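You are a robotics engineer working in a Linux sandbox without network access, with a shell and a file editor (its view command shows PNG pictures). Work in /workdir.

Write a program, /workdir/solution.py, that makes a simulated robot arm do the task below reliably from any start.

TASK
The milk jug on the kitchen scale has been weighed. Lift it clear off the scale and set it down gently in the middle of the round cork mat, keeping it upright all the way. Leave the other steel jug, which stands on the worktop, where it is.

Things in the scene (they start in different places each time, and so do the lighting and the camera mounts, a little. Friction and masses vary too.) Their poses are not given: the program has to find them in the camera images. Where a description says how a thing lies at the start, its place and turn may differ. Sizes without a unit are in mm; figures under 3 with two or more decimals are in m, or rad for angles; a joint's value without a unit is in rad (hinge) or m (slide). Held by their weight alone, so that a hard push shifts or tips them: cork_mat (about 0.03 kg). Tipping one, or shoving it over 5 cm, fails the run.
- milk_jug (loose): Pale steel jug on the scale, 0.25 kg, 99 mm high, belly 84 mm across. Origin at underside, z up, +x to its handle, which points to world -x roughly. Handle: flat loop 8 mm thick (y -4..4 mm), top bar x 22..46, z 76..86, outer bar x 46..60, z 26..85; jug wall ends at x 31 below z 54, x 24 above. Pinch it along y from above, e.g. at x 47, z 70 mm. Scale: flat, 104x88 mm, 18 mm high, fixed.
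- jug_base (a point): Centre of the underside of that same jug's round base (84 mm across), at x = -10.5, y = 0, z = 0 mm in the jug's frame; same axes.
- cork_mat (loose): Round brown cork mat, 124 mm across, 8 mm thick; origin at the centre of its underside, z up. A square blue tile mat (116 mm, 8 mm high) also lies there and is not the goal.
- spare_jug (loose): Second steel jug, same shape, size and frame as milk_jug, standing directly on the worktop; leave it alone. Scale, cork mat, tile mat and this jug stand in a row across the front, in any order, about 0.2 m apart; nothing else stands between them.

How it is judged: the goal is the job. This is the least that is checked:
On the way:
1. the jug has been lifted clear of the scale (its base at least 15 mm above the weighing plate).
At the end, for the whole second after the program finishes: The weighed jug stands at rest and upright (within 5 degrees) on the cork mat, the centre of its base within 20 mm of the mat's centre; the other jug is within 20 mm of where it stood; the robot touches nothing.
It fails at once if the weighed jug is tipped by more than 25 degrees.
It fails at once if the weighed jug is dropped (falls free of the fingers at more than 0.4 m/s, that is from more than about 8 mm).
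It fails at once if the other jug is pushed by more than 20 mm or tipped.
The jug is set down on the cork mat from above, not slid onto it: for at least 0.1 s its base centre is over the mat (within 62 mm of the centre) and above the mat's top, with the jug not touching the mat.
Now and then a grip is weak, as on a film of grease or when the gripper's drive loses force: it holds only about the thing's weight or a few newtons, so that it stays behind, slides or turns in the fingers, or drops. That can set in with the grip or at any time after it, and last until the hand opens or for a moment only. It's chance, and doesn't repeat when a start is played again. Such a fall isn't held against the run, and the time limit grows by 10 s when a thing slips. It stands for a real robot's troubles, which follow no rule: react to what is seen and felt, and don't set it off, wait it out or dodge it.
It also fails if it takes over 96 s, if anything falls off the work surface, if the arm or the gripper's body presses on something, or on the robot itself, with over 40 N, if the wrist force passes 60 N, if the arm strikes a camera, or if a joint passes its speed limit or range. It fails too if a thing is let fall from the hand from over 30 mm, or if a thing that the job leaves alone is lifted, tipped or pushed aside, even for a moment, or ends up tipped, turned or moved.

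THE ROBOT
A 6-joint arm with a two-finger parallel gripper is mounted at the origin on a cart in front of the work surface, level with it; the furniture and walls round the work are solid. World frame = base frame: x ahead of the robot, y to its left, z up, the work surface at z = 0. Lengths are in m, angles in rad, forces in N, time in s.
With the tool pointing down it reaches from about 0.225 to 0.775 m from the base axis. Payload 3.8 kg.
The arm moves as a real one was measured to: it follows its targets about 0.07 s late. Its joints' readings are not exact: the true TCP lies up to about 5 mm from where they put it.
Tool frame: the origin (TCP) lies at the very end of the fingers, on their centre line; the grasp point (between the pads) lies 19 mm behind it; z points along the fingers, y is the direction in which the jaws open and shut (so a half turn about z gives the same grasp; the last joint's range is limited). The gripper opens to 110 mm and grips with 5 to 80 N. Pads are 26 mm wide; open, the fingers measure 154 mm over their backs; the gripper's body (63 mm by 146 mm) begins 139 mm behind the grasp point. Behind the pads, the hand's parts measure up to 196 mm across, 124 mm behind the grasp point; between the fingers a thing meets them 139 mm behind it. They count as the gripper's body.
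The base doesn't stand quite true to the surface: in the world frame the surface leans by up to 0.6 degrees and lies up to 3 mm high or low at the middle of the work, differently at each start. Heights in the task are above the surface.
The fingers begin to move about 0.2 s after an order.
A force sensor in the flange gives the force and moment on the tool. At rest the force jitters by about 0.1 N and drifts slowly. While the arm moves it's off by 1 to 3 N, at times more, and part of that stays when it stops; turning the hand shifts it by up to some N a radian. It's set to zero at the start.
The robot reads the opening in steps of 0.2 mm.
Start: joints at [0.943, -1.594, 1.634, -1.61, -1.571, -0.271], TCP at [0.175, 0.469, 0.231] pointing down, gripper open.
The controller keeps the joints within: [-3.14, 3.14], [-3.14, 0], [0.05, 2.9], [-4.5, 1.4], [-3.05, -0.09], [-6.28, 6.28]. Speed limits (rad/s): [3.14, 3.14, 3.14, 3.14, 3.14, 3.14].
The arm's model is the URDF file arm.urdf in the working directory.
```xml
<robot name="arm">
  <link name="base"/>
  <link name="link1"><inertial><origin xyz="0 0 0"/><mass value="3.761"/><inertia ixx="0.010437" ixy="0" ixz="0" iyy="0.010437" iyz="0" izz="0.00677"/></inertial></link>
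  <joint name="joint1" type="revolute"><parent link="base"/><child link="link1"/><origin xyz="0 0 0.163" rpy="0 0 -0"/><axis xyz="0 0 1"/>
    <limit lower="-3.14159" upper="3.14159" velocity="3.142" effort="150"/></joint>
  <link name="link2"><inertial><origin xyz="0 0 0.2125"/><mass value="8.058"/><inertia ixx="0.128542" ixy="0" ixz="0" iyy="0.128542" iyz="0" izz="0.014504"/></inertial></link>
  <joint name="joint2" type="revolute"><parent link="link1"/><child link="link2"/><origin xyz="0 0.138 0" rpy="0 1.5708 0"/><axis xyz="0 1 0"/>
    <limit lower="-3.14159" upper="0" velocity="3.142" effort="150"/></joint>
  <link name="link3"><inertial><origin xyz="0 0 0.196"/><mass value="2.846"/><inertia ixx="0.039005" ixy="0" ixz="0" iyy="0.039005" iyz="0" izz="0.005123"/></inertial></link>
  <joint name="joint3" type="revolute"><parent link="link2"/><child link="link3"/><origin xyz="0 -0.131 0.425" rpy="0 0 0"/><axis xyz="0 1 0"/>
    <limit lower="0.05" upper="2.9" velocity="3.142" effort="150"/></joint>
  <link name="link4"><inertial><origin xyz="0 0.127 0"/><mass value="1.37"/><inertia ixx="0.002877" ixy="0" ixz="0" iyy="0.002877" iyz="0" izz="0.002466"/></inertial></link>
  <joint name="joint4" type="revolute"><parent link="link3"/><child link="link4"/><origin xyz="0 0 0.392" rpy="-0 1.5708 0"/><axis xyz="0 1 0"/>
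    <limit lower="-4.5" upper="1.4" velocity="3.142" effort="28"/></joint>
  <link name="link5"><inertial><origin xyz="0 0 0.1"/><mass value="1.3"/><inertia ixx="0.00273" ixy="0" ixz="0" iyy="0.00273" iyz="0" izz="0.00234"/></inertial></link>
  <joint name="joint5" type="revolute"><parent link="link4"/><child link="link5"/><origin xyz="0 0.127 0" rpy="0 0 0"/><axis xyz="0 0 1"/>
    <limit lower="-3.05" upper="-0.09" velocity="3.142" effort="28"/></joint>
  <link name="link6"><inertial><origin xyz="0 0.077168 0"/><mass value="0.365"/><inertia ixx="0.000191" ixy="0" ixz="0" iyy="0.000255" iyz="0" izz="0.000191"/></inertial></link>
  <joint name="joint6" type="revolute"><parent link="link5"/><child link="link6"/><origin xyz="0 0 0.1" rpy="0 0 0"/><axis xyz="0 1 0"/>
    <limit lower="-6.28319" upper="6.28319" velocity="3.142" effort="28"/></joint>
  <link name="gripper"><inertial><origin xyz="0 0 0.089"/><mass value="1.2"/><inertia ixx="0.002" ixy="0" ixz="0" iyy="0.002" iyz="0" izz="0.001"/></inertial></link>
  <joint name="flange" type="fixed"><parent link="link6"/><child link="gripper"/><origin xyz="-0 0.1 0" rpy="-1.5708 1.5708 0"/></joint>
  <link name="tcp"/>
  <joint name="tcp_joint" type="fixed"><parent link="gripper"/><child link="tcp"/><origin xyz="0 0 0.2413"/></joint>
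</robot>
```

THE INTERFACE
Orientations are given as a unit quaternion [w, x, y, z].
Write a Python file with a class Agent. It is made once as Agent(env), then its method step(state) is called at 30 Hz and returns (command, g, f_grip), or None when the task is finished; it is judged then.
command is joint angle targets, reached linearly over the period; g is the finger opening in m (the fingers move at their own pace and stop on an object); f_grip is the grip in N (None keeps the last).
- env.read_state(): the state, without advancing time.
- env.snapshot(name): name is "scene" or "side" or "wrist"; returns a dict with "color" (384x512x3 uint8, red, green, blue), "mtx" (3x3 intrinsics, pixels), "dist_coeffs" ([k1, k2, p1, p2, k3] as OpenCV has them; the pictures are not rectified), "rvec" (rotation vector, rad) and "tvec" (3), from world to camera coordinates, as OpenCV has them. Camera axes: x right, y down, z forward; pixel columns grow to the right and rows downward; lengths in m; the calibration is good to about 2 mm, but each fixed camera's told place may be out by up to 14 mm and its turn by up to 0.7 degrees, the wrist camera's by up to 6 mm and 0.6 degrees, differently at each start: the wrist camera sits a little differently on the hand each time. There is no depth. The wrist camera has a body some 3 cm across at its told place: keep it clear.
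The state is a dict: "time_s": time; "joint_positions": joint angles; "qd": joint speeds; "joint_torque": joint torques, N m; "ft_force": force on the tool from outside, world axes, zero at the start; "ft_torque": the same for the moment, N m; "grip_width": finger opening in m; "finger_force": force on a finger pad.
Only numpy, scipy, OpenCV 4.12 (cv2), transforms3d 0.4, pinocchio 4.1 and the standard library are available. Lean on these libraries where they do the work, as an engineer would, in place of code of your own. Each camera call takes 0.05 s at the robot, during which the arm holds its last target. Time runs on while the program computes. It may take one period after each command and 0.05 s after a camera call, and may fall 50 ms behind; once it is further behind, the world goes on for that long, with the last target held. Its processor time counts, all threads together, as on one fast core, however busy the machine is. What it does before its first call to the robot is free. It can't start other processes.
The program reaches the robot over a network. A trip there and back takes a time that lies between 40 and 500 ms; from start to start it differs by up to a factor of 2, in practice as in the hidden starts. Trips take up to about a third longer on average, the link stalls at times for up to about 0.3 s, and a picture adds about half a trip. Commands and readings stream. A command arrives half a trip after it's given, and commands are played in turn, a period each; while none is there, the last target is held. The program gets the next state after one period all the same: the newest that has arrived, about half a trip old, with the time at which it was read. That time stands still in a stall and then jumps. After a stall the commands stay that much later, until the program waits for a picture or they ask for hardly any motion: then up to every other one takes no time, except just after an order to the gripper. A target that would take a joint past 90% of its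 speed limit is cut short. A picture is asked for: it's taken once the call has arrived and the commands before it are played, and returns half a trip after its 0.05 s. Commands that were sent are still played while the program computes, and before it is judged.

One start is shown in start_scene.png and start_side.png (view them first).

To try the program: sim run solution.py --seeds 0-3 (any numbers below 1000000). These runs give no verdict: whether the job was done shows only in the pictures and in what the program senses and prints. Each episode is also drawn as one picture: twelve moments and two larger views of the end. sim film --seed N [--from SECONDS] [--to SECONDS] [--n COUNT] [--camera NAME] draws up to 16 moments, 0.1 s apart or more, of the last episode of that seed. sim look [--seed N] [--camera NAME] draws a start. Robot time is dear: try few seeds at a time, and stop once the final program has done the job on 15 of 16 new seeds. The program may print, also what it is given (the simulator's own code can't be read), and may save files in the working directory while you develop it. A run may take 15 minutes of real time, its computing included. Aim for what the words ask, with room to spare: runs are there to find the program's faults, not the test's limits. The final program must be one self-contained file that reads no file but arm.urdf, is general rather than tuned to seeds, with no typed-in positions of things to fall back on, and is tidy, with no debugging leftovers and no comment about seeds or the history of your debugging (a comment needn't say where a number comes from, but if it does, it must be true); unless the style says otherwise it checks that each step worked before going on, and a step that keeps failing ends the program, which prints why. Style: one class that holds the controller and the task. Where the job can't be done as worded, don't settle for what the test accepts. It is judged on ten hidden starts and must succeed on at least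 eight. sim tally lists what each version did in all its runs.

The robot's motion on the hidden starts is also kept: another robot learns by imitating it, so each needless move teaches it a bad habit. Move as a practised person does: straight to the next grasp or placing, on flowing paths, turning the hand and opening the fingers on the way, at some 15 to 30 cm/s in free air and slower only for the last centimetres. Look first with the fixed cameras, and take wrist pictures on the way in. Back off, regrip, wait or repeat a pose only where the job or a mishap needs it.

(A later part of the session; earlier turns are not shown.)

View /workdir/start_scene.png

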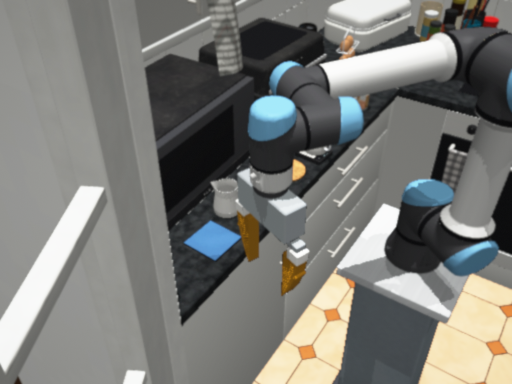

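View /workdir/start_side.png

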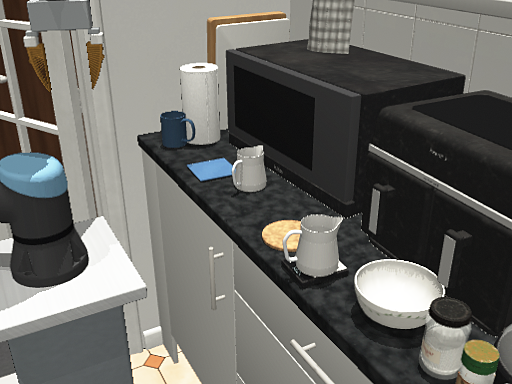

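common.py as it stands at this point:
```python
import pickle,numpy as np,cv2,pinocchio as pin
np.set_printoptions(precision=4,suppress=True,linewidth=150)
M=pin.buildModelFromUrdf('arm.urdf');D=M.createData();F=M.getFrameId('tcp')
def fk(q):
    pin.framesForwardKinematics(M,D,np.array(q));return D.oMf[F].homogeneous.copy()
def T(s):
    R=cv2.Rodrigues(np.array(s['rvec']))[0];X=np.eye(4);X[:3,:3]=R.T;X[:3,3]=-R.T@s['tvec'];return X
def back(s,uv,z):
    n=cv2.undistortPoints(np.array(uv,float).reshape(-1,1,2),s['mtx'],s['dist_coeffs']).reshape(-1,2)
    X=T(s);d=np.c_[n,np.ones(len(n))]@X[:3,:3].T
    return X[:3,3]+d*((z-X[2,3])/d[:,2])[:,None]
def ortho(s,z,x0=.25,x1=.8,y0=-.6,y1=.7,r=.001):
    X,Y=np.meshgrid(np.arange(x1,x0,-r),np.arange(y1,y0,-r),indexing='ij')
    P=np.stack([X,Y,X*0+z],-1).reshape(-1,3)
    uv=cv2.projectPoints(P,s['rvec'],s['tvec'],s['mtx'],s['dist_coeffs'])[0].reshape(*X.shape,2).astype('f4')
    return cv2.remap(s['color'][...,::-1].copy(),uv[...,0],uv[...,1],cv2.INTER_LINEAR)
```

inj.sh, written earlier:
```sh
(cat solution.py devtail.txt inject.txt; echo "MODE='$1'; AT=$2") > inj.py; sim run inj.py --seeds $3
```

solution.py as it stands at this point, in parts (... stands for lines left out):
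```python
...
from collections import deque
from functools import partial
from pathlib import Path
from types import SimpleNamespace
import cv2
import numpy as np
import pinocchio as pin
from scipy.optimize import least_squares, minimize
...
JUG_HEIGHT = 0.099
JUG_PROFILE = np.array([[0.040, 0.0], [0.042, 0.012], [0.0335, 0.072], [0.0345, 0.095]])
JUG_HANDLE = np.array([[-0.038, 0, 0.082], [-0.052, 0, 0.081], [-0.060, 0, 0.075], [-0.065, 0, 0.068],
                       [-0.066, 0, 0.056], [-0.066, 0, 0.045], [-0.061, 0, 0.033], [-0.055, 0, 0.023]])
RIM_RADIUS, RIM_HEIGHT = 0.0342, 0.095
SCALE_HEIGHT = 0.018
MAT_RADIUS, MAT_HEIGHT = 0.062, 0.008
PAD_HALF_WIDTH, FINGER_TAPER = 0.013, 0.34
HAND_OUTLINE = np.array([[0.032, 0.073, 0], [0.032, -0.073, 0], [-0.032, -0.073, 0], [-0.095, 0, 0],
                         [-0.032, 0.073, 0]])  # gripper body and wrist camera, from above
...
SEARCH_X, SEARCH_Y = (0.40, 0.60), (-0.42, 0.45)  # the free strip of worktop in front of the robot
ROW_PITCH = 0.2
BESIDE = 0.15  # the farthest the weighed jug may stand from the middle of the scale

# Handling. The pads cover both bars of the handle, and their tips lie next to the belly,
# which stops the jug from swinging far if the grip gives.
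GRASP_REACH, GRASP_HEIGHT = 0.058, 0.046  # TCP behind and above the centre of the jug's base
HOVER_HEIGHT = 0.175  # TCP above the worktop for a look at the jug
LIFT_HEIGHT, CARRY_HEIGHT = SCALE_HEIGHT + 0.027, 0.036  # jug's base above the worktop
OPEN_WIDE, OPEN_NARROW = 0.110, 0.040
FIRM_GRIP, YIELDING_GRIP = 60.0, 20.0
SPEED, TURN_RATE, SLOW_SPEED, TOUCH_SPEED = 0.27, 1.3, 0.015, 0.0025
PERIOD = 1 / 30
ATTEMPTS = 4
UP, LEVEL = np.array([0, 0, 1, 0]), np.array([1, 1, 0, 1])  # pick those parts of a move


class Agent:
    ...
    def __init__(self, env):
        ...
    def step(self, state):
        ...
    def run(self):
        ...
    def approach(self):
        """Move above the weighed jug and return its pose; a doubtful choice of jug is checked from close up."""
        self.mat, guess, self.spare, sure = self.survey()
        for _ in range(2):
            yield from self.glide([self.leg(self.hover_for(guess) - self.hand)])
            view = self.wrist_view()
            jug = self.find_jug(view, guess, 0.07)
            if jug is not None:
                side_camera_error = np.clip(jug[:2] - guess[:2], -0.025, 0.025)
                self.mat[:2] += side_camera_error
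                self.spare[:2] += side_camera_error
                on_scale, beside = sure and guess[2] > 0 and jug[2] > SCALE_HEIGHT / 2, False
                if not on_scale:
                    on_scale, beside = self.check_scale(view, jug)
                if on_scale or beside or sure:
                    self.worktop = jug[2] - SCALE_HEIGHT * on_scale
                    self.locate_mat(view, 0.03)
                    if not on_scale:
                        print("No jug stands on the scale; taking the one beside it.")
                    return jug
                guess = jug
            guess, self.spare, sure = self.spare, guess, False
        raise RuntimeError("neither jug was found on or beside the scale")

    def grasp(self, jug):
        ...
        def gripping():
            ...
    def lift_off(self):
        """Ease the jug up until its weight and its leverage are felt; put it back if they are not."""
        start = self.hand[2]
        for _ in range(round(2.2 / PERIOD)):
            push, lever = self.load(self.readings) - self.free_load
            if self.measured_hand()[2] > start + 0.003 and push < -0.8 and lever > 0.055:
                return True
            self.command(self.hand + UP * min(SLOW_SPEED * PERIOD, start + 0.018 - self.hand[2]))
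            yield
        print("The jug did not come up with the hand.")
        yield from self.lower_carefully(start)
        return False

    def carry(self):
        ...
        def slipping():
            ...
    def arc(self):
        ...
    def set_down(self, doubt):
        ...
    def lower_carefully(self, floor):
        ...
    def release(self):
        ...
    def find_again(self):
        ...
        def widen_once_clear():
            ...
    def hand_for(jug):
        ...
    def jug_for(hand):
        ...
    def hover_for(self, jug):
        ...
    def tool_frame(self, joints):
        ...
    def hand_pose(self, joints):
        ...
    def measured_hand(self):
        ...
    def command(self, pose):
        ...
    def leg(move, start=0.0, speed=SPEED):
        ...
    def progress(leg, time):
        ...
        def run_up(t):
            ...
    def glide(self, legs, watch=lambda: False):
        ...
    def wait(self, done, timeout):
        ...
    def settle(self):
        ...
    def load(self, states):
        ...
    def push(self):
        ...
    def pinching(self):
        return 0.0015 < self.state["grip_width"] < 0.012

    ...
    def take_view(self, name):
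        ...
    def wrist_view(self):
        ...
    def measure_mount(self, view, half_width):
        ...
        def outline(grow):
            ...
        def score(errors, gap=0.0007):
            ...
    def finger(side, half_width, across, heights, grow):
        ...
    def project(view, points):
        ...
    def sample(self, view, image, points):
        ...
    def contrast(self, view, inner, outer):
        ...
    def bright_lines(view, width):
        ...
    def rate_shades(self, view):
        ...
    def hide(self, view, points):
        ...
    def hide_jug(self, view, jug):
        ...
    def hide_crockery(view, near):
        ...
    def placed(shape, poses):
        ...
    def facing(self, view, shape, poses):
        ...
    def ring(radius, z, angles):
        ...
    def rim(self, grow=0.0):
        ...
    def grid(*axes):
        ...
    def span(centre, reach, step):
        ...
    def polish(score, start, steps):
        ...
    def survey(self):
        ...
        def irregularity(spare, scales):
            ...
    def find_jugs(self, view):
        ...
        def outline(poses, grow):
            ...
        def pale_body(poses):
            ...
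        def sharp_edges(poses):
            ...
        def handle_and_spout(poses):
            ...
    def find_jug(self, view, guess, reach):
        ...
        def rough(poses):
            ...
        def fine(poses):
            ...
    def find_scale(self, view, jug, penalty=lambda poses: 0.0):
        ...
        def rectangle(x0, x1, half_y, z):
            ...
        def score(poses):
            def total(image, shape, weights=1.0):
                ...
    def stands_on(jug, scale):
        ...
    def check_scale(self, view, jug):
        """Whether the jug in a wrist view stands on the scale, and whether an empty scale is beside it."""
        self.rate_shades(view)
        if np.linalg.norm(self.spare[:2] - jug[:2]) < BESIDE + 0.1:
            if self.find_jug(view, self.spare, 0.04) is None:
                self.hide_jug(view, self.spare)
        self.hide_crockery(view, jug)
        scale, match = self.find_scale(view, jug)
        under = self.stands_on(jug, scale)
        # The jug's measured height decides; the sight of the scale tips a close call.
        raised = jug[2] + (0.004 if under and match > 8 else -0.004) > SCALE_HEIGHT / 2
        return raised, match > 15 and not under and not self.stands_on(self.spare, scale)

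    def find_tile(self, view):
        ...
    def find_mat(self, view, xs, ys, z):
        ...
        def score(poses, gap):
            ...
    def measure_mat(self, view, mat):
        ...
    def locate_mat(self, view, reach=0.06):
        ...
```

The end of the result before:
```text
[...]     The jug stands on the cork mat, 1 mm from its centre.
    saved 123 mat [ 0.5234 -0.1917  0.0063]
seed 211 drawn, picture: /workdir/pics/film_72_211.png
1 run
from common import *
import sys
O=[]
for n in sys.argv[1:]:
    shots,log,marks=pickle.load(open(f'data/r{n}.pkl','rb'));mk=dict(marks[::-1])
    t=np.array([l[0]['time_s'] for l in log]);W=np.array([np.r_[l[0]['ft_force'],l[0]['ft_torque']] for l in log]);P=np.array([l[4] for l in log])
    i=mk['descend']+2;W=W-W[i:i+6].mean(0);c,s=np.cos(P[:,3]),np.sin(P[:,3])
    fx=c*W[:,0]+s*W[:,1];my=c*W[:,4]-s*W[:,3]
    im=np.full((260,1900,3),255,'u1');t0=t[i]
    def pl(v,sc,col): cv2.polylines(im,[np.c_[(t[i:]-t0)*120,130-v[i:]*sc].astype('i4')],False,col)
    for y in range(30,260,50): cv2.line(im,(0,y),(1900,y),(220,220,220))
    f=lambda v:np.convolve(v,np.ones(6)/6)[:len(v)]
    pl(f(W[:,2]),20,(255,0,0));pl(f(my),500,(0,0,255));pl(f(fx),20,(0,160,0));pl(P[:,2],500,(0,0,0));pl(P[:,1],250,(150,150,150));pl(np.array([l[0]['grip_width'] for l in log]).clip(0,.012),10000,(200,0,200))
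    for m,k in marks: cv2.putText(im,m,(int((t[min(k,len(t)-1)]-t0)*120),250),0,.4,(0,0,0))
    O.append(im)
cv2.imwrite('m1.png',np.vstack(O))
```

```bash
cd /workdir && python - <<'E'
from common import *
from solution import *
import glob
for f in sorted(glob.glob('data/r1??.pkl')):
    shots,log,marks=pickle.load(open(f,'rb'));mk=dict(marks[::-1])
    if 'lift' not in mk or 'open' not in mk: continue
    S=[l[0] for l in log[mk['lift']:mk['open']]]
    w=np.array([s['grip_width'] for s in S])*1e3;ff=np.array([s['finger_force'] for s in S])
    ch=[(i,round(w[i],1)) for i in range(len(w)) if i==0 or abs(w[i]-w[i-1])>.1]
    print(f[6:9],'F',np.round(np.percentile(ff,[0,50,100])),len(w),' '.join(f'{i}:{x}' for i,x in ch[:16]))
shots=pickle.load(open('data/r123.pkl','rb'))[0];sh=shots[0]
a=Agent(SimpleNamespace(snapshot=lambda n:sh));v=a.take_view('side');J=a.find_jugs(v);print(J)
o=cv2.resize(cv2.undistort(sh['color'],sh['mtx'],sh['dist_coeffs'])[120:280,160:320,::-1],None,fx=4,fy=4);o0=o.copy()
for p,c in zip(J,((0,255,0),(0,0,255))): cv2.polylines(o,[((a.project(v,a.placed(a.rim(),p)[0])-[160,120])*4).astype('i4')],1,c,1)
cv2.imwrite('m1.png',np.vstack([np.hstack([o0,o]),np.hstack([cv2.resize(s['color'][...,::-1],(640,480)) for s in shots[1:3]])]))
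E
```

View /workdir/m1.png

```text
100 F [ 3.  3. 38.] 102 0:4.5 19:5.4 20:6.0 21:6.2 22:6.5
101 F [ 0. 38. 38.] 84 0:4.5 59:6.6 60:7.2 61:7.7 63:7.9 64:8.0 66:4.5 67:2.3 68:1.8 69:1.1 70:0.6 71:0.5
102 F [ 0. 38. 38.] 96 0:4.5 64:9.4 65:14.6 66:17.4 67:18.7 68:19.3 69:19.6 70:19.8 71:19.9 72:15.1 73:7.7 74:5.4 75:3.2 76:1.7 77:0.8 78:0.5
103 F [ 2.  6. 38.] 165 0:4.5 68:5.7 69:6.2 70:6.3 73:6.5
104 F [ 2. 38. 38.] 103 0:4.5 69:5.1 70:5.9 71:6.2 72:6.3 74:6.5
105 F [ 3. 38. 38.] 143 0:4.5 60:4.8 61:5.7 62:6.0 63:6.3 64:4.4 65:4.2 122:4.8
106 F [37. 38. 38.] 186 0:4.4
107 F [38. 38. 38.] 210 0:4.5
108 F [38. 38. 38.] 147 0:4.4
109 F [38. 38. 38.] 159 0:4.5
110 F [38. 38. 38.] 152 0:4.5
111 F [37. 38. 38.] 190 0:4.5
112 F [38. 38. 38.] 189 0:4.5
113 F [20. 38. 38.] 191 0:4.5 89:3.9 90:2.6 91:2.7 158:4.1 180:4.2
114 F [38. 38. 38.] 125 0:4.5
115 F [38. 38. 38.] 178 0:4.5
116 F [27. 38. 38.] 156 0:4.5 152:3.9 154:3.3 155:2.9
117 F [60. 60. 60.] 231 0:4.1
118 F [ 4. 60. 60.] 141 0:4.1 61:5.3 62:6.2 63:5.9 64:3.8 120:4.8
119 F [ 0. 60. 61.] 71 0:4.1 47:4.7 48:6.5 49:7.2 50:7.7 51:7.9 52:8.0 55:5.4 56:3.9 57:3.8 58:3.6
120 F [60. 60. 60.] 155 0:4.1
121 F [60. 60. 60.] 150 0:4.1
122 F [60. 60. 60.] 202 0:4.1
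123 F [60. 60. 61.] 183 0:4.1
[array([ 0.4683,  0.2007,  0.009 , -0.2   ]), array([0.4933, 0.2777, 0.009 , 0.2   ])]
```

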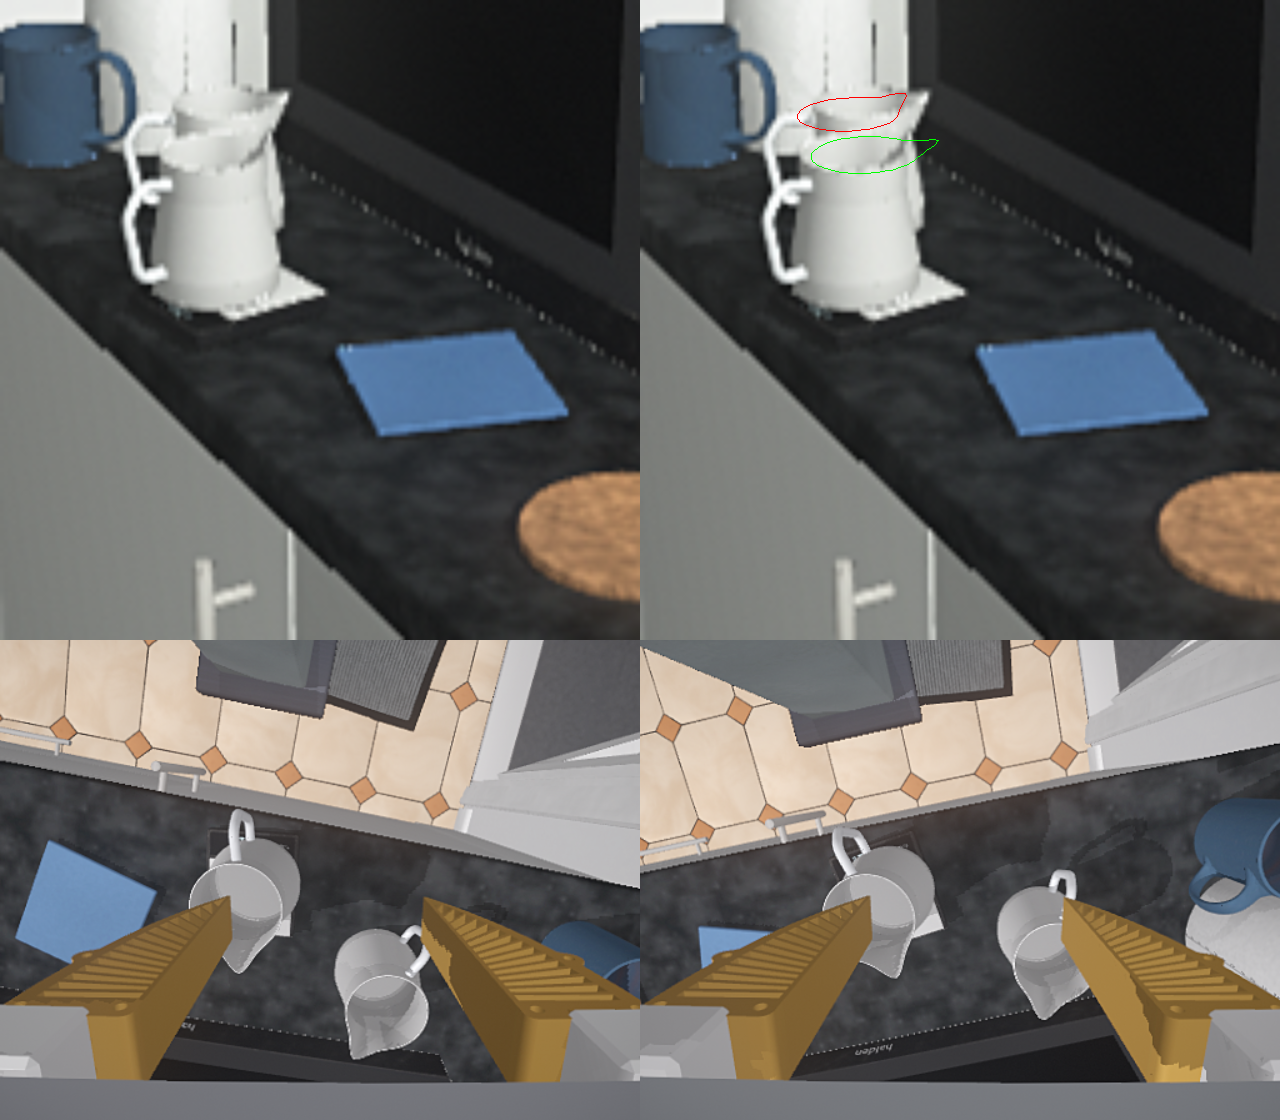

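```bash
cd /workdir && sim film --seed 209 --from 5 --to 8 --n 4 --camera wrist && python - <<'E'
import cv2,numpy as np,glob,os
bad=cv2.imread('pics/part_9_209.png');f=max(glob.glob('pics/part_*_209.png'),key=os.path.getmtime);good=cv2.imread(f);print(f,good.shape)
def crop(im,k,w=300,h=225,n=4):
    t=im[(k//n)*h:(k//n+1)*h,(k%n)*w:(k%n+1)*w];t=cv2.resize(t,(300,225),interpolation=cv2.INTER_AREA)
    return cv2.convertScaleAbs(cv2.resize(t[105:215,115:185],None,fx=3.4,fy=3.4,interpolation=cv2.INTER_CUBIC),alpha=1.8)
r1=np.hstack([crop(bad,k) for k in (0,1,2,3,4,7)]);r2=np.hstack([crop(bad,k) for k in (8,9,10,13,14,15)])
n=4 if good.shape[0]<400 else 2;w=good.shape[1]//n
r3=np.hstack([crop(good,k,w,w*3//4,n) for k in (0,1,2,3,3,3)])
cv2.imwrite('m1.png',np.vstack([r1,r2,r3]))
e=cv2.imread('pics/film_69_209.png');cv2.imwrite('m2.png',np.hstack([cv2.resize(e[850:1050,200:400],None,fx=3,fy=3),cv2.resize(e[800:950,770:920],None,fx=4,fy=4)]))
E
```

View /workdir/m1.png

View /workdir/m2.png

```text
picture: /workdir/pics/part_10_209.png
pics/part_10_209.png (900, 1200, 3)
```

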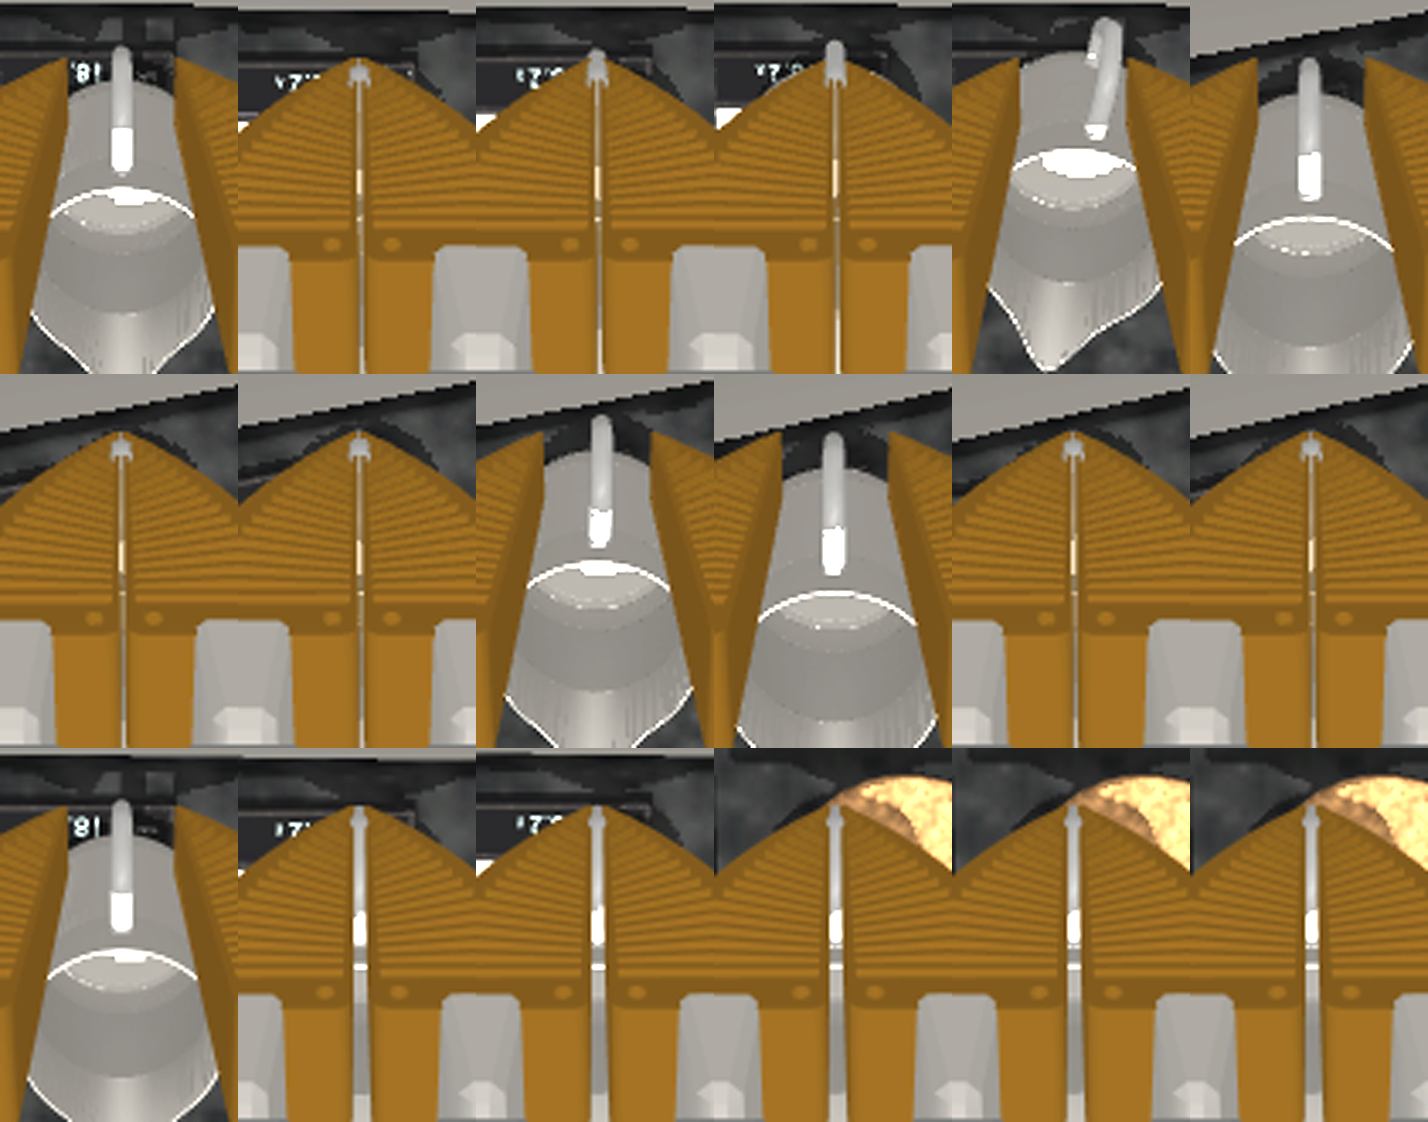

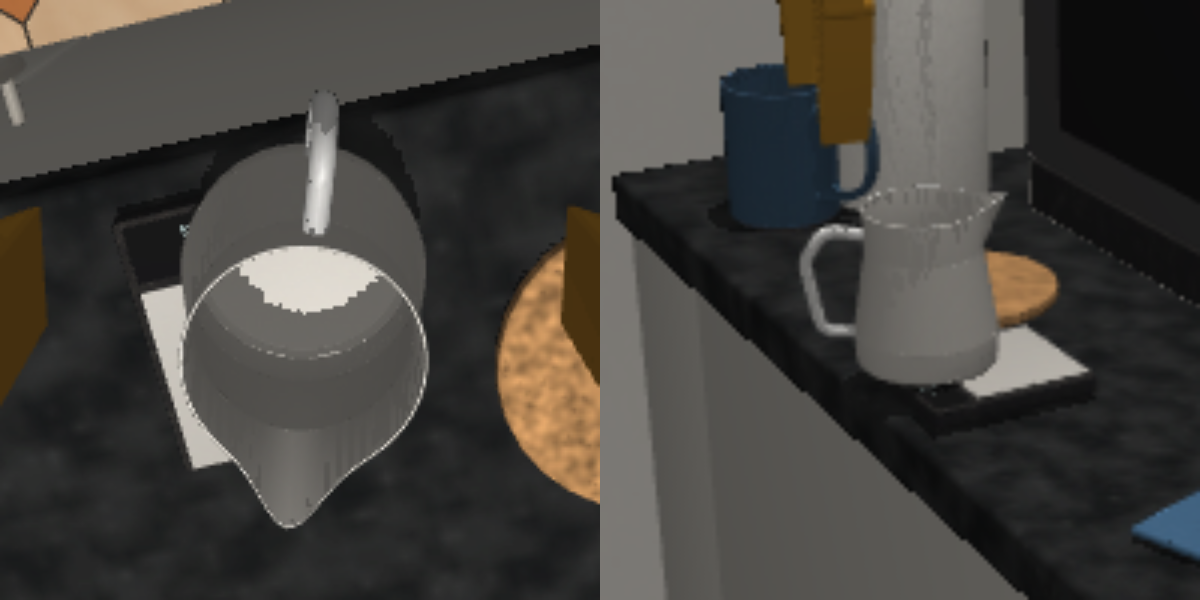

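```bash
cd /workdir && python - <<'E'
from common import *
for n,a,b,st in ((101,56,84,1),(102,70,96,2),(113,82,112,1),(116,146,175,1)):
    shots,log,marks=pickle.load(open(f'data/r{n}.pkl','rb'));mk=dict(marks[::-1]);print(n,[(m,k-mk['lift']) for m,k in marks])
    W0=np.mean([np.r_[l[0]['ft_force'],l[0]['ft_torque']] for l in log[mk['descend']+2:mk['descend']+8]],0)
    for i in range(a,b,st):
        l=log[mk['lift']+i];s=l[0];W=np.r_[s['ft_force'],s['ft_torque']]-W0;y=l[4][3]
        print(f"  {i} t{s['time_s']:.2f} w{s['grip_width']*1e3:.1f} ff{s['finger_force']:.0f} fz{W[2]:.1f} my{np.cos(y)*W[4]-np.sin(y)*W[3]:.3f} z{l[4][2]:.4f}")
E
cat inj.sh inject.txt
```

```text
101 [('descend', -56), ('lift', 0), ('carry', 21), ('alarm', 68), ('careful', 84), ('open', 84), ('rise', 103)]
  56 t7.59 w4.5 ff38 fz-1.1 my0.190 z0.1611
  57 t7.62 w4.5 ff38 fz-1.3 my0.173 z0.1652
  58 t7.66 w4.5 ff38 fz-1.1 my0.175 z0.1685
  59 t7.71 w6.6 ff2 fz0.3 my-0.044 z0.1723
  60 t7.74 w7.2 ff0 fz0.6 my-0.055 z0.1741
  61 t7.78 w7.7 ff0 fz0.7 my0.007 z0.1753
  62 t7.79 w7.7 ff0 fz0.7 my0.012 z0.1757
  63 t7.83 w7.9 ff0 fz0.3 my0.002 z0.1762
  64 t7.86 w8.0 ff0 fz0.6 my-0.009 z0.1765
  65 t7.89 w8.0 ff0 fz-0.1 my0.006 z0.1765
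  66 t7.97 w4.5 ff0 fz-0.2 my-0.007 z0.1765
  67 t8.00 w2.3 ff0 fz-0.0 my0.001 z0.1765
  68 t8.01 w1.8 ff0 fz0.2 my-0.010 z0.1765
  69 t8.03 w1.1 ff0 fz0.5 my-0.005 z0.1765
  70 t8.07 w0.6 ff0 fz-0.5 my0.001 z0.1765
  71 t8.10 w0.5 ff0 fz-0.6 my0.004 z0.1765
  72 t8.17 w0.5 ff0 fz-0.0 my-0.007 z0.1765
  73 t8.20 w0.5 ff0 fz-0.3 my-0.002 z0.1765
  74 t8.23 w0.5 ff0 fz0.5 my-0.051 z0.1765
  75 t8.27 w0.5 ff0 fz0.3 my-0.098 z0.1765
  76 t8.30 w0.5 ff0 fz0.6 my-0.107 z0.1765
  77 t8.33 w0.5 ff0 fz-0.2 my-0.120 z0.1764
  78 t8.36 w0.5 ff0 fz-0.1 my-0.113 z0.1764
  79 t8.39 w0.5 ff0 fz-0.2 my-0.090 z0.1764
  80 t8.43 w0.5 ff0 fz-0.0 my-0.044 z0.1764
  81 t8.47 w0.5 ff0 fz-0.1 my-0.012 z0.1764
  82 t8.50 w0.5 ff0 fz-0.1 my-0.012 z0.1764
  83 t8.53 w0.5 ff0 fz-0.0 my-0.008 z0.1764
102 [('descend', -67), ('lift', 0), ('carry', 25), ('alarm', 71), ('careful', 96), ('open', 96), ('rise', 121), ('descend', 186), ('lift', 271), ('carry', 297), ('lower', 350), ('open', 457), ('rise', 484)]
  70 t8.51 w19.8 ff0 fz0.1 my0.006 z0.0903
  72 t8.57 w15.1 ff0 fz-0.3 my0.004 z0.0903
  74 t8.62 w5.4 ff0 fz0.3 my-0.009 z0.0903
  76 t8.68 w1.7 ff0 fz-0.3 my-0.004 z0.0903
  78 t8.75 w0.5 ff0 fz0.4 my0.001 z0.0903
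  80 t8.84 w0.5 ff0 fz0.7 my0.007 z0.0903
  82 t8.91 w0.5 ff0 fz-0.6 my0.011 z0.0903
  84 t8.97 w0.5 ff0 fz0.1 my0.008 z0.0903
  86 t9.01 w0.5 ff0 fz-0.5 my0.030 z0.0903
  88 t9.07 w0.5 ff0 fz0.1 my0.068 z0.0903
  90 t9.14 w0.5 ff0 fz0.7 my0.061 z0.0902
  92 t9.20 w0.5 ff0 fz0.5 my0.018 z0.0902
  94 t9.27 w0.5 ff0 fz0.4 my0.006 z0.0902
113 [('descend', -63), ('lift', 0), ('carry', 26), ('lower', 113), ('careful', 141), ('open', 191), ('rise', 219)]
  82 t11.65 w4.5 ff38 fz-3.3 my0.155 z0.1744
  83 t11.68 w4.5 ff38 fz-2.6 my0.161 z0.1744
  84 t11.72 w4.5 ff38 fz-3.3 my0.154 z0.1744
  85 t11.75 w4.5 ff38 fz-2.8 my0.152 z0.1744
  86 t11.78 w4.5 ff38 fz-1.9 my0.161 z0.1744
  87 t11.82 w4.5 ff38 fz-1.8 my0.158 z0.1744
  88 t11.85 w4.5 ff38 fz-2.5 my0.165 z0.1743
  89 t11.92 w3.9 ff22 fz-1.5 my-0.258 z0.1745
  90 t11.95 w2.6 ff38 fz-5.3 my1.061 z0.1743
  91 t11.98 w2.7 ff38 fz-1.6 my-0.259 z0.1742
  92 t12.02 w2.7 ff38 fz-1.6 my0.069 z0.1744
  93 t12.05 w2.7 ff38 fz-1.8 my0.235 z0.1744
  94 t12.06 w2.7 ff38 fz-1.9 my0.206 z0.1744
  95 t12.09 w2.7 ff38 fz-1.8 my0.124 z0.1744
  96 t12.12 w2.7 ff38 fz-2.4 my0.142 z0.1744
  97 t12.16 w2.7 ff38 fz-2.9 my0.149 z0.1744
  98 t12.19 w2.7 ff38 fz-2.6 my0.145 z0.1744
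  99 t12.22 w2.7 ff38 fz-2.4 my0.152 z0.1744
  100 t12.27 w2.7 ff38 fz-2.6 my0.142 z0.1744
  101 t12.30 w2.7 ff38 fz-2.7 my0.149 z0.1744
  102 t12.33 w2.7 ff38 fz-2.8 my0.139 z0.1744
  103 t12.37 w2.7 ff38 fz-2.6 my0.134 z0.1744
  104 t12.40 w2.7 ff38 fz-2.5 my0.145 z0.1744
  105 t12.46 w2.7 ff38 fz-2.6 my0.154 z0.1744
  106 t12.49 w2.7 ff38 fz-2.5 my0.163 z0.1744
  107 t12.53 w2.7 ff38 fz-2.5 my0.152 z0.1743
  108 t12.56 w2.7 ff38 fz-2.0 my0.147 z0.1742
  109 t12.59 w2.7 ff38 fz-1.9 my0.154 z0.1739
  110 t12.60 w2.7 ff38 fz-2.1 my0.146 z0.1737
  111 t12.63 w2.7 ff38 fz-2.2 my0.133 z0.1730
116 [('descend', -65), ('lift', 0), ('carry', 27), ('lower', 114), ('open', 156), ('rise', 182)]
  146 t14.69 w4.5 ff38 fz-2.3 my0.170 z0.0842
  147 t14.72 w4.5 ff38 fz-2.5 my0.173 z0.0841
  148 t14.80 w4.5 ff38 fz-1.9 my0.169 z0.0832
  149 t14.83 w4.5 ff38 fz-1.9 my0.173 z0.0825
  150 t14.87 w4.5 ff38 fz-1.6 my0.171 z0.0815
  151 t14.90 w4.5 ff38 fz-2.0 my0.163 z0.0802
  152 t14.93 w3.9 ff27 fz-0.8 my-0.086 z0.0786
  153 t14.93 w3.9 ff27 fz-0.8 my-0.086 z0.0786
  154 t14.94 w3.3 ff34 fz-0.6 my-0.115 z0.0782
  155 t14.97 w2.9 ff38 fz-0.8 my-0.165 z0.0765
  156 t15.01 w2.7 ff38 fz2.1 my1.317 z0.0745
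  157 t15.04 w2.4 ff38 fz1.9 my0.440 z0.0725
  158 t15.07 w2.4 ff38 fz1.7 my0.336 z0.0704
  159 t15.11 w2.4 ff38 fz1.9 my0.316 z0.0684
  160 t15.18 w2.4 ff38 fz0.9 my0.289 z0.0641
  161 t15.22 w2.6 ff38 fz1.0 my0.280 z0.0625
  162 t15.25 w2.6 ff38 fz0.7 my0.277 z0.0611
  163 t15.28 w2.6 ff38 fz0.4 my0.272 z0.0600
  164 t15.34 w2.6 ff38 fz0.6 my0.284 z0.0588
  165 t15.38 w2.6 ff38 fz0.8 my0.279 z0.0584
  166 t15.41 w2.6 ff38 fz0.9 my0.283 z0.0582
  167 t15.44 w2.6 ff38 fz0.9 my0.277 z0.0581
  168 t15.47 w2.6 ff38 fz1.3 my0.272 z0.0581
  169 t15.48 w2.6 ff38 fz1.2 my0.275 z0.0581
  170 t15.52 w2.6 ff38 fz1.1 my0.272 z0.0581
  171 t15.55 w2.6 ff38 fz1.3 my0.279 z0.0581
  172 t15.58 w2.6 ff38 fz1.2 my0.285 z0.0580
  173 t15.62 w2.6 ff38 fz1.3 my0.282 z0.0580
  174 t15.65 w2.7 ff38 fz1.3 my0.285 z0.0579
(cat solution.py devtail.txt inject.txt; echo "MODE='$1'; AT=$2") > inj.py; sim run inj.py --seeds $3

_B2=Agent
class Agent(_B2):
    def step(s, st):
        r=super().step(st)
        if r is None: return r
        names=[m for m,_ in s.marks]
        if names.count('descend')!=1 or 'open' in names: return r
        q,g,f=r; k=len(s.log)-dict(s.marks).get('carry',1e9)
        if MODE=='behind' and 'lift' in names: g=max(g,0.0064)
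        if MODE=='slide' and AT<=k<AT+3: g=0.0066
        if MODE=='drop' and AT<=k<AT+8: g=0.008
        if MODE=='weak' and AT<=k: f=5
        if MODE=='lose' and AT<=k<AT+8: g=0.02
        if MODE=='loose' and AT<=k: g=0.0064
        return q,g,f
```

```bash
cd /workdir && python - <<'E'
from common import *
from solution import *
shots=pickle.load(open('data/r123.pkl','rb'))[0];cur=[shots[0]]
class A(Agent):
    def find_scale(s,*a): r=super().find_scale(*a);print('scale',a[1],r);return r
    def find_tile(s,*a): r=super().find_tile(*a);print('tile',r);return r
a=A(SimpleNamespace(snapshot=lambda n:cur[0],read_state=lambda:cur[0]['state']))
print(a.survey())
for k in (1,2):
    cur[0]=shots[k];a.hand=shots[k]['hand'];v=a.wrist_view()
    j=a.find_jug(v,np.array([0.4834,0.2561,0.018,0.2]),.07);j2=a.find_jug(v,np.array([0.503,0.246,0.0,-0.2]),.08);print(j,j2)
    a.rate_shades(v);a.find_scale(v,j);a.find_scale(v,j2)
E
```

```text
tile [0.52  0.02  0.008 0.   ]
scale [ 0.4683  0.2007  0.009  -0.2   ] (array([0.4618, 0.1795, 0.018 , 0.1085]), np.float64(-2.7802967534349783))
scale [0.4933 0.2777 0.009  0.2   ] (array([ 0.502 ,  0.3451,  0.018 , -0.2763]), np.float64(-1.582274191520658))
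(array([ 0.5166, -0.1864,  0.008 ]), array([0.4834, 0.2561, 0.018 , 0.2   ]), array([ 0.4778,  0.221 ,  0.    , -0.2   ]), np.False_)
[ 0.5239  0.3156  0.0031 -0.3857] [0.4548 0.183  0.0176 0.2131]
scale [ 0.5239  0.3156  0.0031 -0.3857] (array([0.5506, 0.33  , 0.018 , 0.2653]), np.float64(-0.23751448094844818))
scale [0.4548 0.183  0.0176 0.2131] (array([0.4708, 0.1789, 0.018 , 0.2524]), np.float64(5.444291114807129))
[ 0.5246  0.3157  0.0022 -0.4048] [0.4545 0.1825 0.017  0.205 ]
scale [ 0.5246  0.3157  0.0022 -0.4048] (array([ 0.4761,  0.1807,  0.018 , -0.8139]), np.float64(4.737727642059326))
scale [0.4545 0.1825 0.017  0.205 ] (array([0.4697, 0.1761, 0.018 , 0.2745]), np.float64(8.18911075592041))
```

```bash
cd /workdir && python - <<'E'
s=open('solution.py').read()
def rep(a,b):
    global s
    assert s.count(a)==1,a; s=s.replace(a,b)
rep('FIRM_GRIP, YIELDING_GRIP = 60.0, 20.0','FIRM_GRIP, YIELDING_GRIP = 40.0, 20.0')
rep('''        return 0.0015 < self.state["grip_width"] < 0.012
''','''        """Whether the handle is between the jaws; the pads can sink in until they almost meet."""
        width = self.state["grip_width"]
        return width < 0.012 and (width > 0.0015 or self.state["finger_force"] > 1.0)
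''')
rep('range(round(2.2 / PERIOD))','range(round(1.9 / PERIOD))')
rep('start + 0.018 - self.hand[2]','start + 0.014 - self.hand[2]')
rep('''            if self.find_jug(view, self.spare, 0.04) is None:
                self.hide_jug(view, self.spare)
''','''            spare = self.find_jug(view, self.spare, 0.08)
            if spare is None:
                self.hide_jug(view, self.spare)
            else:
                self.spare = spare
''')
rep('''                if on_scale or beside or sure:
''','''                other_is_raised = self.spare[2] - jug[2] > 0.6 * SCALE_HEIGHT
                if on_scale or beside or (sure and not other_is_raised):
''')
open('solution.py','w').write(s)
E
cat > tap.py <<'E'
from common import *
from solution import *
import glob
for f in sorted(glob.glob('data/r1??.pkl'))+[f'data/r{n}.pkl' for n in range(0,28)]:
    try: shots,log,marks=pickle.load(open(f,'rb'));shots[1]['hand'];assert shots[0]['name']=='side'
    except Exception as e: continue
    for force in (0,1):
        k=[0]
        class A(Agent):
            def glide(s,*a):
                k[0]+=1;s.hand=shots[k[0]]['hand'];yield
            def survey(s): r=super().survey(); return r[:3]+(r[3] and not force,)
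        a=A(SimpleNamespace(snapshot=lambda n:shots[k[0]],read_state=lambda:shots[k[0]]['state']));a.hand=np.zeros(4)
        g=a.approach()
        try:
            while 1: next(g)
        except StopIteration as e: r=e.value
        except Exception as e: r=repr(e)
        if force or k[0]!=1: print(f[5:-4],force,'looks',k[0],r,a.spare,round(a.worktop,4))
E
OMP_NUM_THREADS=1 python tap.py | grep -v "^No jug"
```

```text
r100 1 looks 1 [ 0.4964 -0.0583  0.0149 -0.0181] [0.5082 0.1182 0.0005 0.4771] -0.0031
r101 1 looks 1 [ 0.5367  0.0939  0.0215 -0.3741] [ 0.5296 -0.0774  0.     -0.15  ] 0.0035
r102 1 looks 1 [0.4898 0.1676 0.0183 0.2283] [ 0.52    0.3088  0.     -0.1   ] 0.0003
r103 1 looks 1 [ 0.5319 -0.2708  0.0173 -0.4324] [0.5229 0.3188 0.     0.3   ] -0.0007
r104 1 looks 1 [ 0.5318 -0.2707  0.0172 -0.434 ] [0.5228 0.3189 0.     0.3   ] -0.0008
r105 1 looks 1 [ 0.5366  0.0939  0.0216 -0.3735] [ 0.5295 -0.0774  0.     -0.15  ] 0.0036
r106 1 looks 1 [ 0.487   0.2622 -0.0006  0.0882] [0.5225 0.1296 0.     0.35  ] -0.0006
r107 1 looks 1 [ 0.4587  0.0592 -0.     -0.5645] [ 0.514  -0.0643  0.0097  0.0937] -0.0
r108 1 looks 1 [ 0.4727  0.1199  0.0038 -0.5403] [ 0.537  -0.0802  0.     -0.55  ] 0.0038
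r109 0 looks 2 RuntimeError('neither jug was found on or beside the scale') [ 0.5286  0.1044  0.     -0.65  ] 0.0
r109 1 looks 2 RuntimeError('neither jug was found on or beside the scale') [ 0.5286  0.1044  0.     -0.65  ] 0.0
r110 1 looks 1 [ 0.5313  0.0562  0.0198 -0.0282] [ 0.5108 -0.0632  0.0045  0.2812] 0.0018
r111 1 looks 1 [0.444  0.4069 0.0004 0.5932] [ 0.527  -0.0793  0.     -0.2   ] 0.0004
r112 0 looks 2 RuntimeError('neither jug was found on or beside the scale') [ 0.5304 -0.0777  0.     -0.2   ] 0.0
r112 1 looks 2 RuntimeError('neither jug was found on or beside the scale') [ 0.5304 -0.0777  0.     -0.2   ] 0.0
r113 0 looks 2 RuntimeError('neither jug was found on or beside the scale') [0.5082 0.0926 0.     0.2   ] 0.0
r113 1 looks 2 RuntimeError('neither jug was found on or beside the scale') [0.5082 0.0926 0.     0.2   ] 0.0
r114 1 looks 1 [ 0.4846 -0.3804  0.0187 -0.9788] [ 0.5531  0.3212  0.     -0.5   ] 0.0007
r115 1 looks 1 [ 0.4765 -0.1296 -0.0008 -0.5835] [ 0.5325  0.1126  0.0011 -0.4823] -0.0008
r116 0 looks 2 RuntimeError('neither jug was found on or beside the scale') [0.5082 0.0926 0.     0.2   ] 0.0
r116 1 looks 2 RuntimeError('neither jug was found on or beside the scale') [0.5082 0.0926 0.     0.2   ] 0.0
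r117 0 looks 2 RuntimeError('neither jug was found on or beside the scale') [0.5082 0.0926 0.     0.2   ] 0.0
r117 1 looks 2 RuntimeError('neither jug was found on or beside the scale') [0.5082 0.0926 0.     0.2   ] 0.0
r118 1 looks 1 [ 0.5366  0.0939  0.0215 -0.3761] [ 0.5295 -0.0774  0.     -0.15  ] 0.0035
r119 1 looks 1 [ 0.4964 -0.0583  0.0148 -0.0168] [0.5079 0.1174 0.0015 0.4695] -0.0032
r120 1 looks 1 [0.4367 0.1842 0.0028 0.3533] [ 0.5063 -0.0887  0.     -0.15  ] 0.0028
r121 1 looks 1 [0.4605 0.1928 0.0197 0.0235] [ 0.5104 -0.2855  0.     -0.1   ] 0.0017
r122 1 looks 1 [ 0.4814 -0.2109  0.0164  0.2019] [0.5446 0.1381 0.     0.2   ] -0.0016
r123 0 looks 2 [0.4545 0.1826 0.0172 0.187 ] [ 0.5246  0.3157  0.0023 -0.4067] -0.0008
r123 1 looks 2 [0.4545 0.1826 0.0172 0.187 ] [ 0.5246  0.3157  0.0023 -0.4067] -0.0008
r0 1 looks 1 [ 0.4569 -0.0829  0.0201 -0.2343] [ 0.5232 -0.2673  0.     -0.35  ] 0.0021
r1 1 looks 1 [ 0.4963 -0.0582  0.0151 -0.0178] [0.5085 0.1182 0.0009 0.4838] -0.0029
r2 1 looks 1 [ 0.5368  0.0939  0.0214 -0.3792] [ 0.5297 -0.0774  0.     -0.15  ] 0.0034
r3 1 looks 1 [ 0.5308 -0.0103 -0.0013  0.1673] [0.5189 0.1226 0.     0.15  ] -0.0013
r4 1 looks 1 [0.4895 0.1676 0.0187 0.2399] [ 0.5197  0.3088  0.     -0.1   ] 0.0007
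r5 1 looks 1 [ 0.4925  0.2522  0.0202 -0.2705] [ 0.5037 -0.2758  0.      0.4   ] 0.0022
r6 1 looks 1 [ 0.5257 -0.2831  0.0191 -0.3176] [0.5294 0.1246 0.     0.3   ] 0.0011
r7 1 looks 1 [ 0.5421 -0.2236  0.0187 -0.6911] [0.522  0.3269 0.     0.05  ] 0.0007
r8 1 looks 1 [0.5295 0.1158 0.0178 0.0903] [ 0.5123 -0.2638  0.      0.3   ] -0.0002
r9 1 looks 1 [ 0.5036 -0.2243  0.0182  0.0058] [ 0.5207  0.1205  0.     -0.05  ] 0.0002
r10 1 looks 1 [0.5295 0.1158 0.0178 0.0804] [ 0.5122 -0.2638  0.      0.3   ] -0.0002
r11 1 looks 1 [ 0.5459 -0.1122  0.0212  0.0339] [0.5301 0.3424 0.     0.5   ] 0.0032
r12 1 looks 1 [ 0.4989 -0.2952  0.0227  0.2044] [ 0.5194 -0.082   0.      0.    ] 0.0047
r13 1 looks 1 [ 0.532  -0.2707  0.0171 -0.4336] [0.523  0.3188 0.     0.3   ] -0.0009
r14 1 looks 1 [ 0.4896  0.1702  0.0206 -0.1948] [ 0.5109  0.3132  0.0065 -0.1584] 0.0026
r15 1 looks 1 [ 0.4335  0.0528 -0.0007  1.1618] [0.5249 0.3161 0.     0.05  ] -0.0007
r16 1 looks 1 [ 0.5459 -0.1122  0.0213  0.0344] [0.53   0.3424 0.     0.5   ] 0.0033
r17 1 looks 1 [ 0.4898  0.1702  0.0206 -0.209 ] [ 0.5116  0.3138  0.0053 -0.1823] 0.0026
r18 1 looks 1 [ 0.5219 -0.0763  0.0145 -0.3996] [0.533  0.3297 0.     0.45  ] -0.0035
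r19 1 looks 1 [ 0.4987 -0.2948  0.0213  0.2023] [ 0.5191 -0.0817  0.      0.    ] 0.0033
r20 1 looks 1 [ 0.5459 -0.1123  0.0212  0.0367] [0.53   0.3424 0.     0.5   ] 0.0032
r21 1 looks 1 [ 0.4987 -0.2949  0.0212  0.2017] [ 0.5191 -0.0817  0.      0.    ] 0.0032
r22 1 looks 1 [ 0.4661 -0.2119  0.021  -0.2875] [ 0.5277 -0.0792  0.      0.55  ] 0.003
r23 1 looks 1 [0.5248 0.3655 0.0228 0.0863] [ 0.5146 -0.0821  0.     -0.5   ] 0.0048
r24 1 looks 1 [ 0.4963 -0.0583  0.0149 -0.018 ] [0.5079 0.1175 0.0014 0.4715] -0.0031
r25 1 looks 1 [0.4898 0.1676 0.0183 0.2283] [ 0.52    0.3088  0.     -0.1   ] 0.0003
r26 1 looks 1 [ 0.5366  0.0939  0.0215 -0.3732] [ 0.5296 -0.0774  0.     -0.15  ] 0.0035
r27 1 looks 1 [ 0.5257 -0.2832  0.0198 -0.3198] [0.5294 0.1245 0.     0.3   ] 0.0018
```

```bash
cd /workdir && python - <<'E'
s=open('solution.py').read()
a='''                other_is_raised = self.spare[2] - jug[2] > 0.6 * SCALE_HEIGHT
                if on_scale or beside or (sure and not other_is_raised):
'''
assert a in s
open('solution.py','w').write(s.replace(a,'                if on_scale or beside or sure:\n'))
E
cat mkcal.py; ls looks | head -3; sim look --seed 300 --camera side
```

```text
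from common import *
import os
ref=[pickle.load(open(f'data/p{i}.pkl','rb'))['side'] for i in range(4)]
sift=cv2.SIFT_create(contrastThreshold=.02);g=lambda im:cv2.createCLAHE(3).apply(cv2.cvtColor(im,cv2.COLOR_RGB2GRAY))
RF=[sift.detectAndCompute(g(r['color']),None) for r in ref];out={}
for s in range(1,131):
    im=cv2.imread(f'looks/{s}.png')[...,::-1].copy();k,d=sift.detectAndCompute(g(im),None);P=[];U=[]
    for r,(kr,dr) in zip(ref,RF):
        m=[a for a,b in cv2.BFMatcher().knnMatch(dr,d,k=2) if a.distance<.8*b.distance]
        a=np.array([kr[x.queryIdx].pt for x in m]);b=np.array([k[x.trainIdx].pt for x in m])
        ok=(np.linalg.norm(a-b,axis=1)<45)&(a[:,0]>130)&(a[:,1]>90)
        P.append(back(r,a[ok],.05));U.append(b[ok])
    P=np.vstack(P);U=np.vstack(U);from scipy.optimize import least_squares
    eye=np.mean([T(r)[:3,3] for r in ref],0)
    def res(v): return (cv2.projectPoints(P,v,-cv2.Rodrigues(v)[0]@eye,r['mtx'],r['dist_coeffs'])[0].reshape(-1,2)-U).ravel()
    v=least_squares(res,r['rvec'],loss='cauchy',f_scale=4).x
    out[s]=dict(color=im,mtx=r['mtx'],dist_coeffs=r['dist_coeffs'],rvec=v,tvec=-cv2.Rodrigues(v)[0]@eye)
pickle.dump(out,open('data/looks.pkl','wb'))
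1.png
10.png
100.png
picture: /workdir/pics/look_138.png
```

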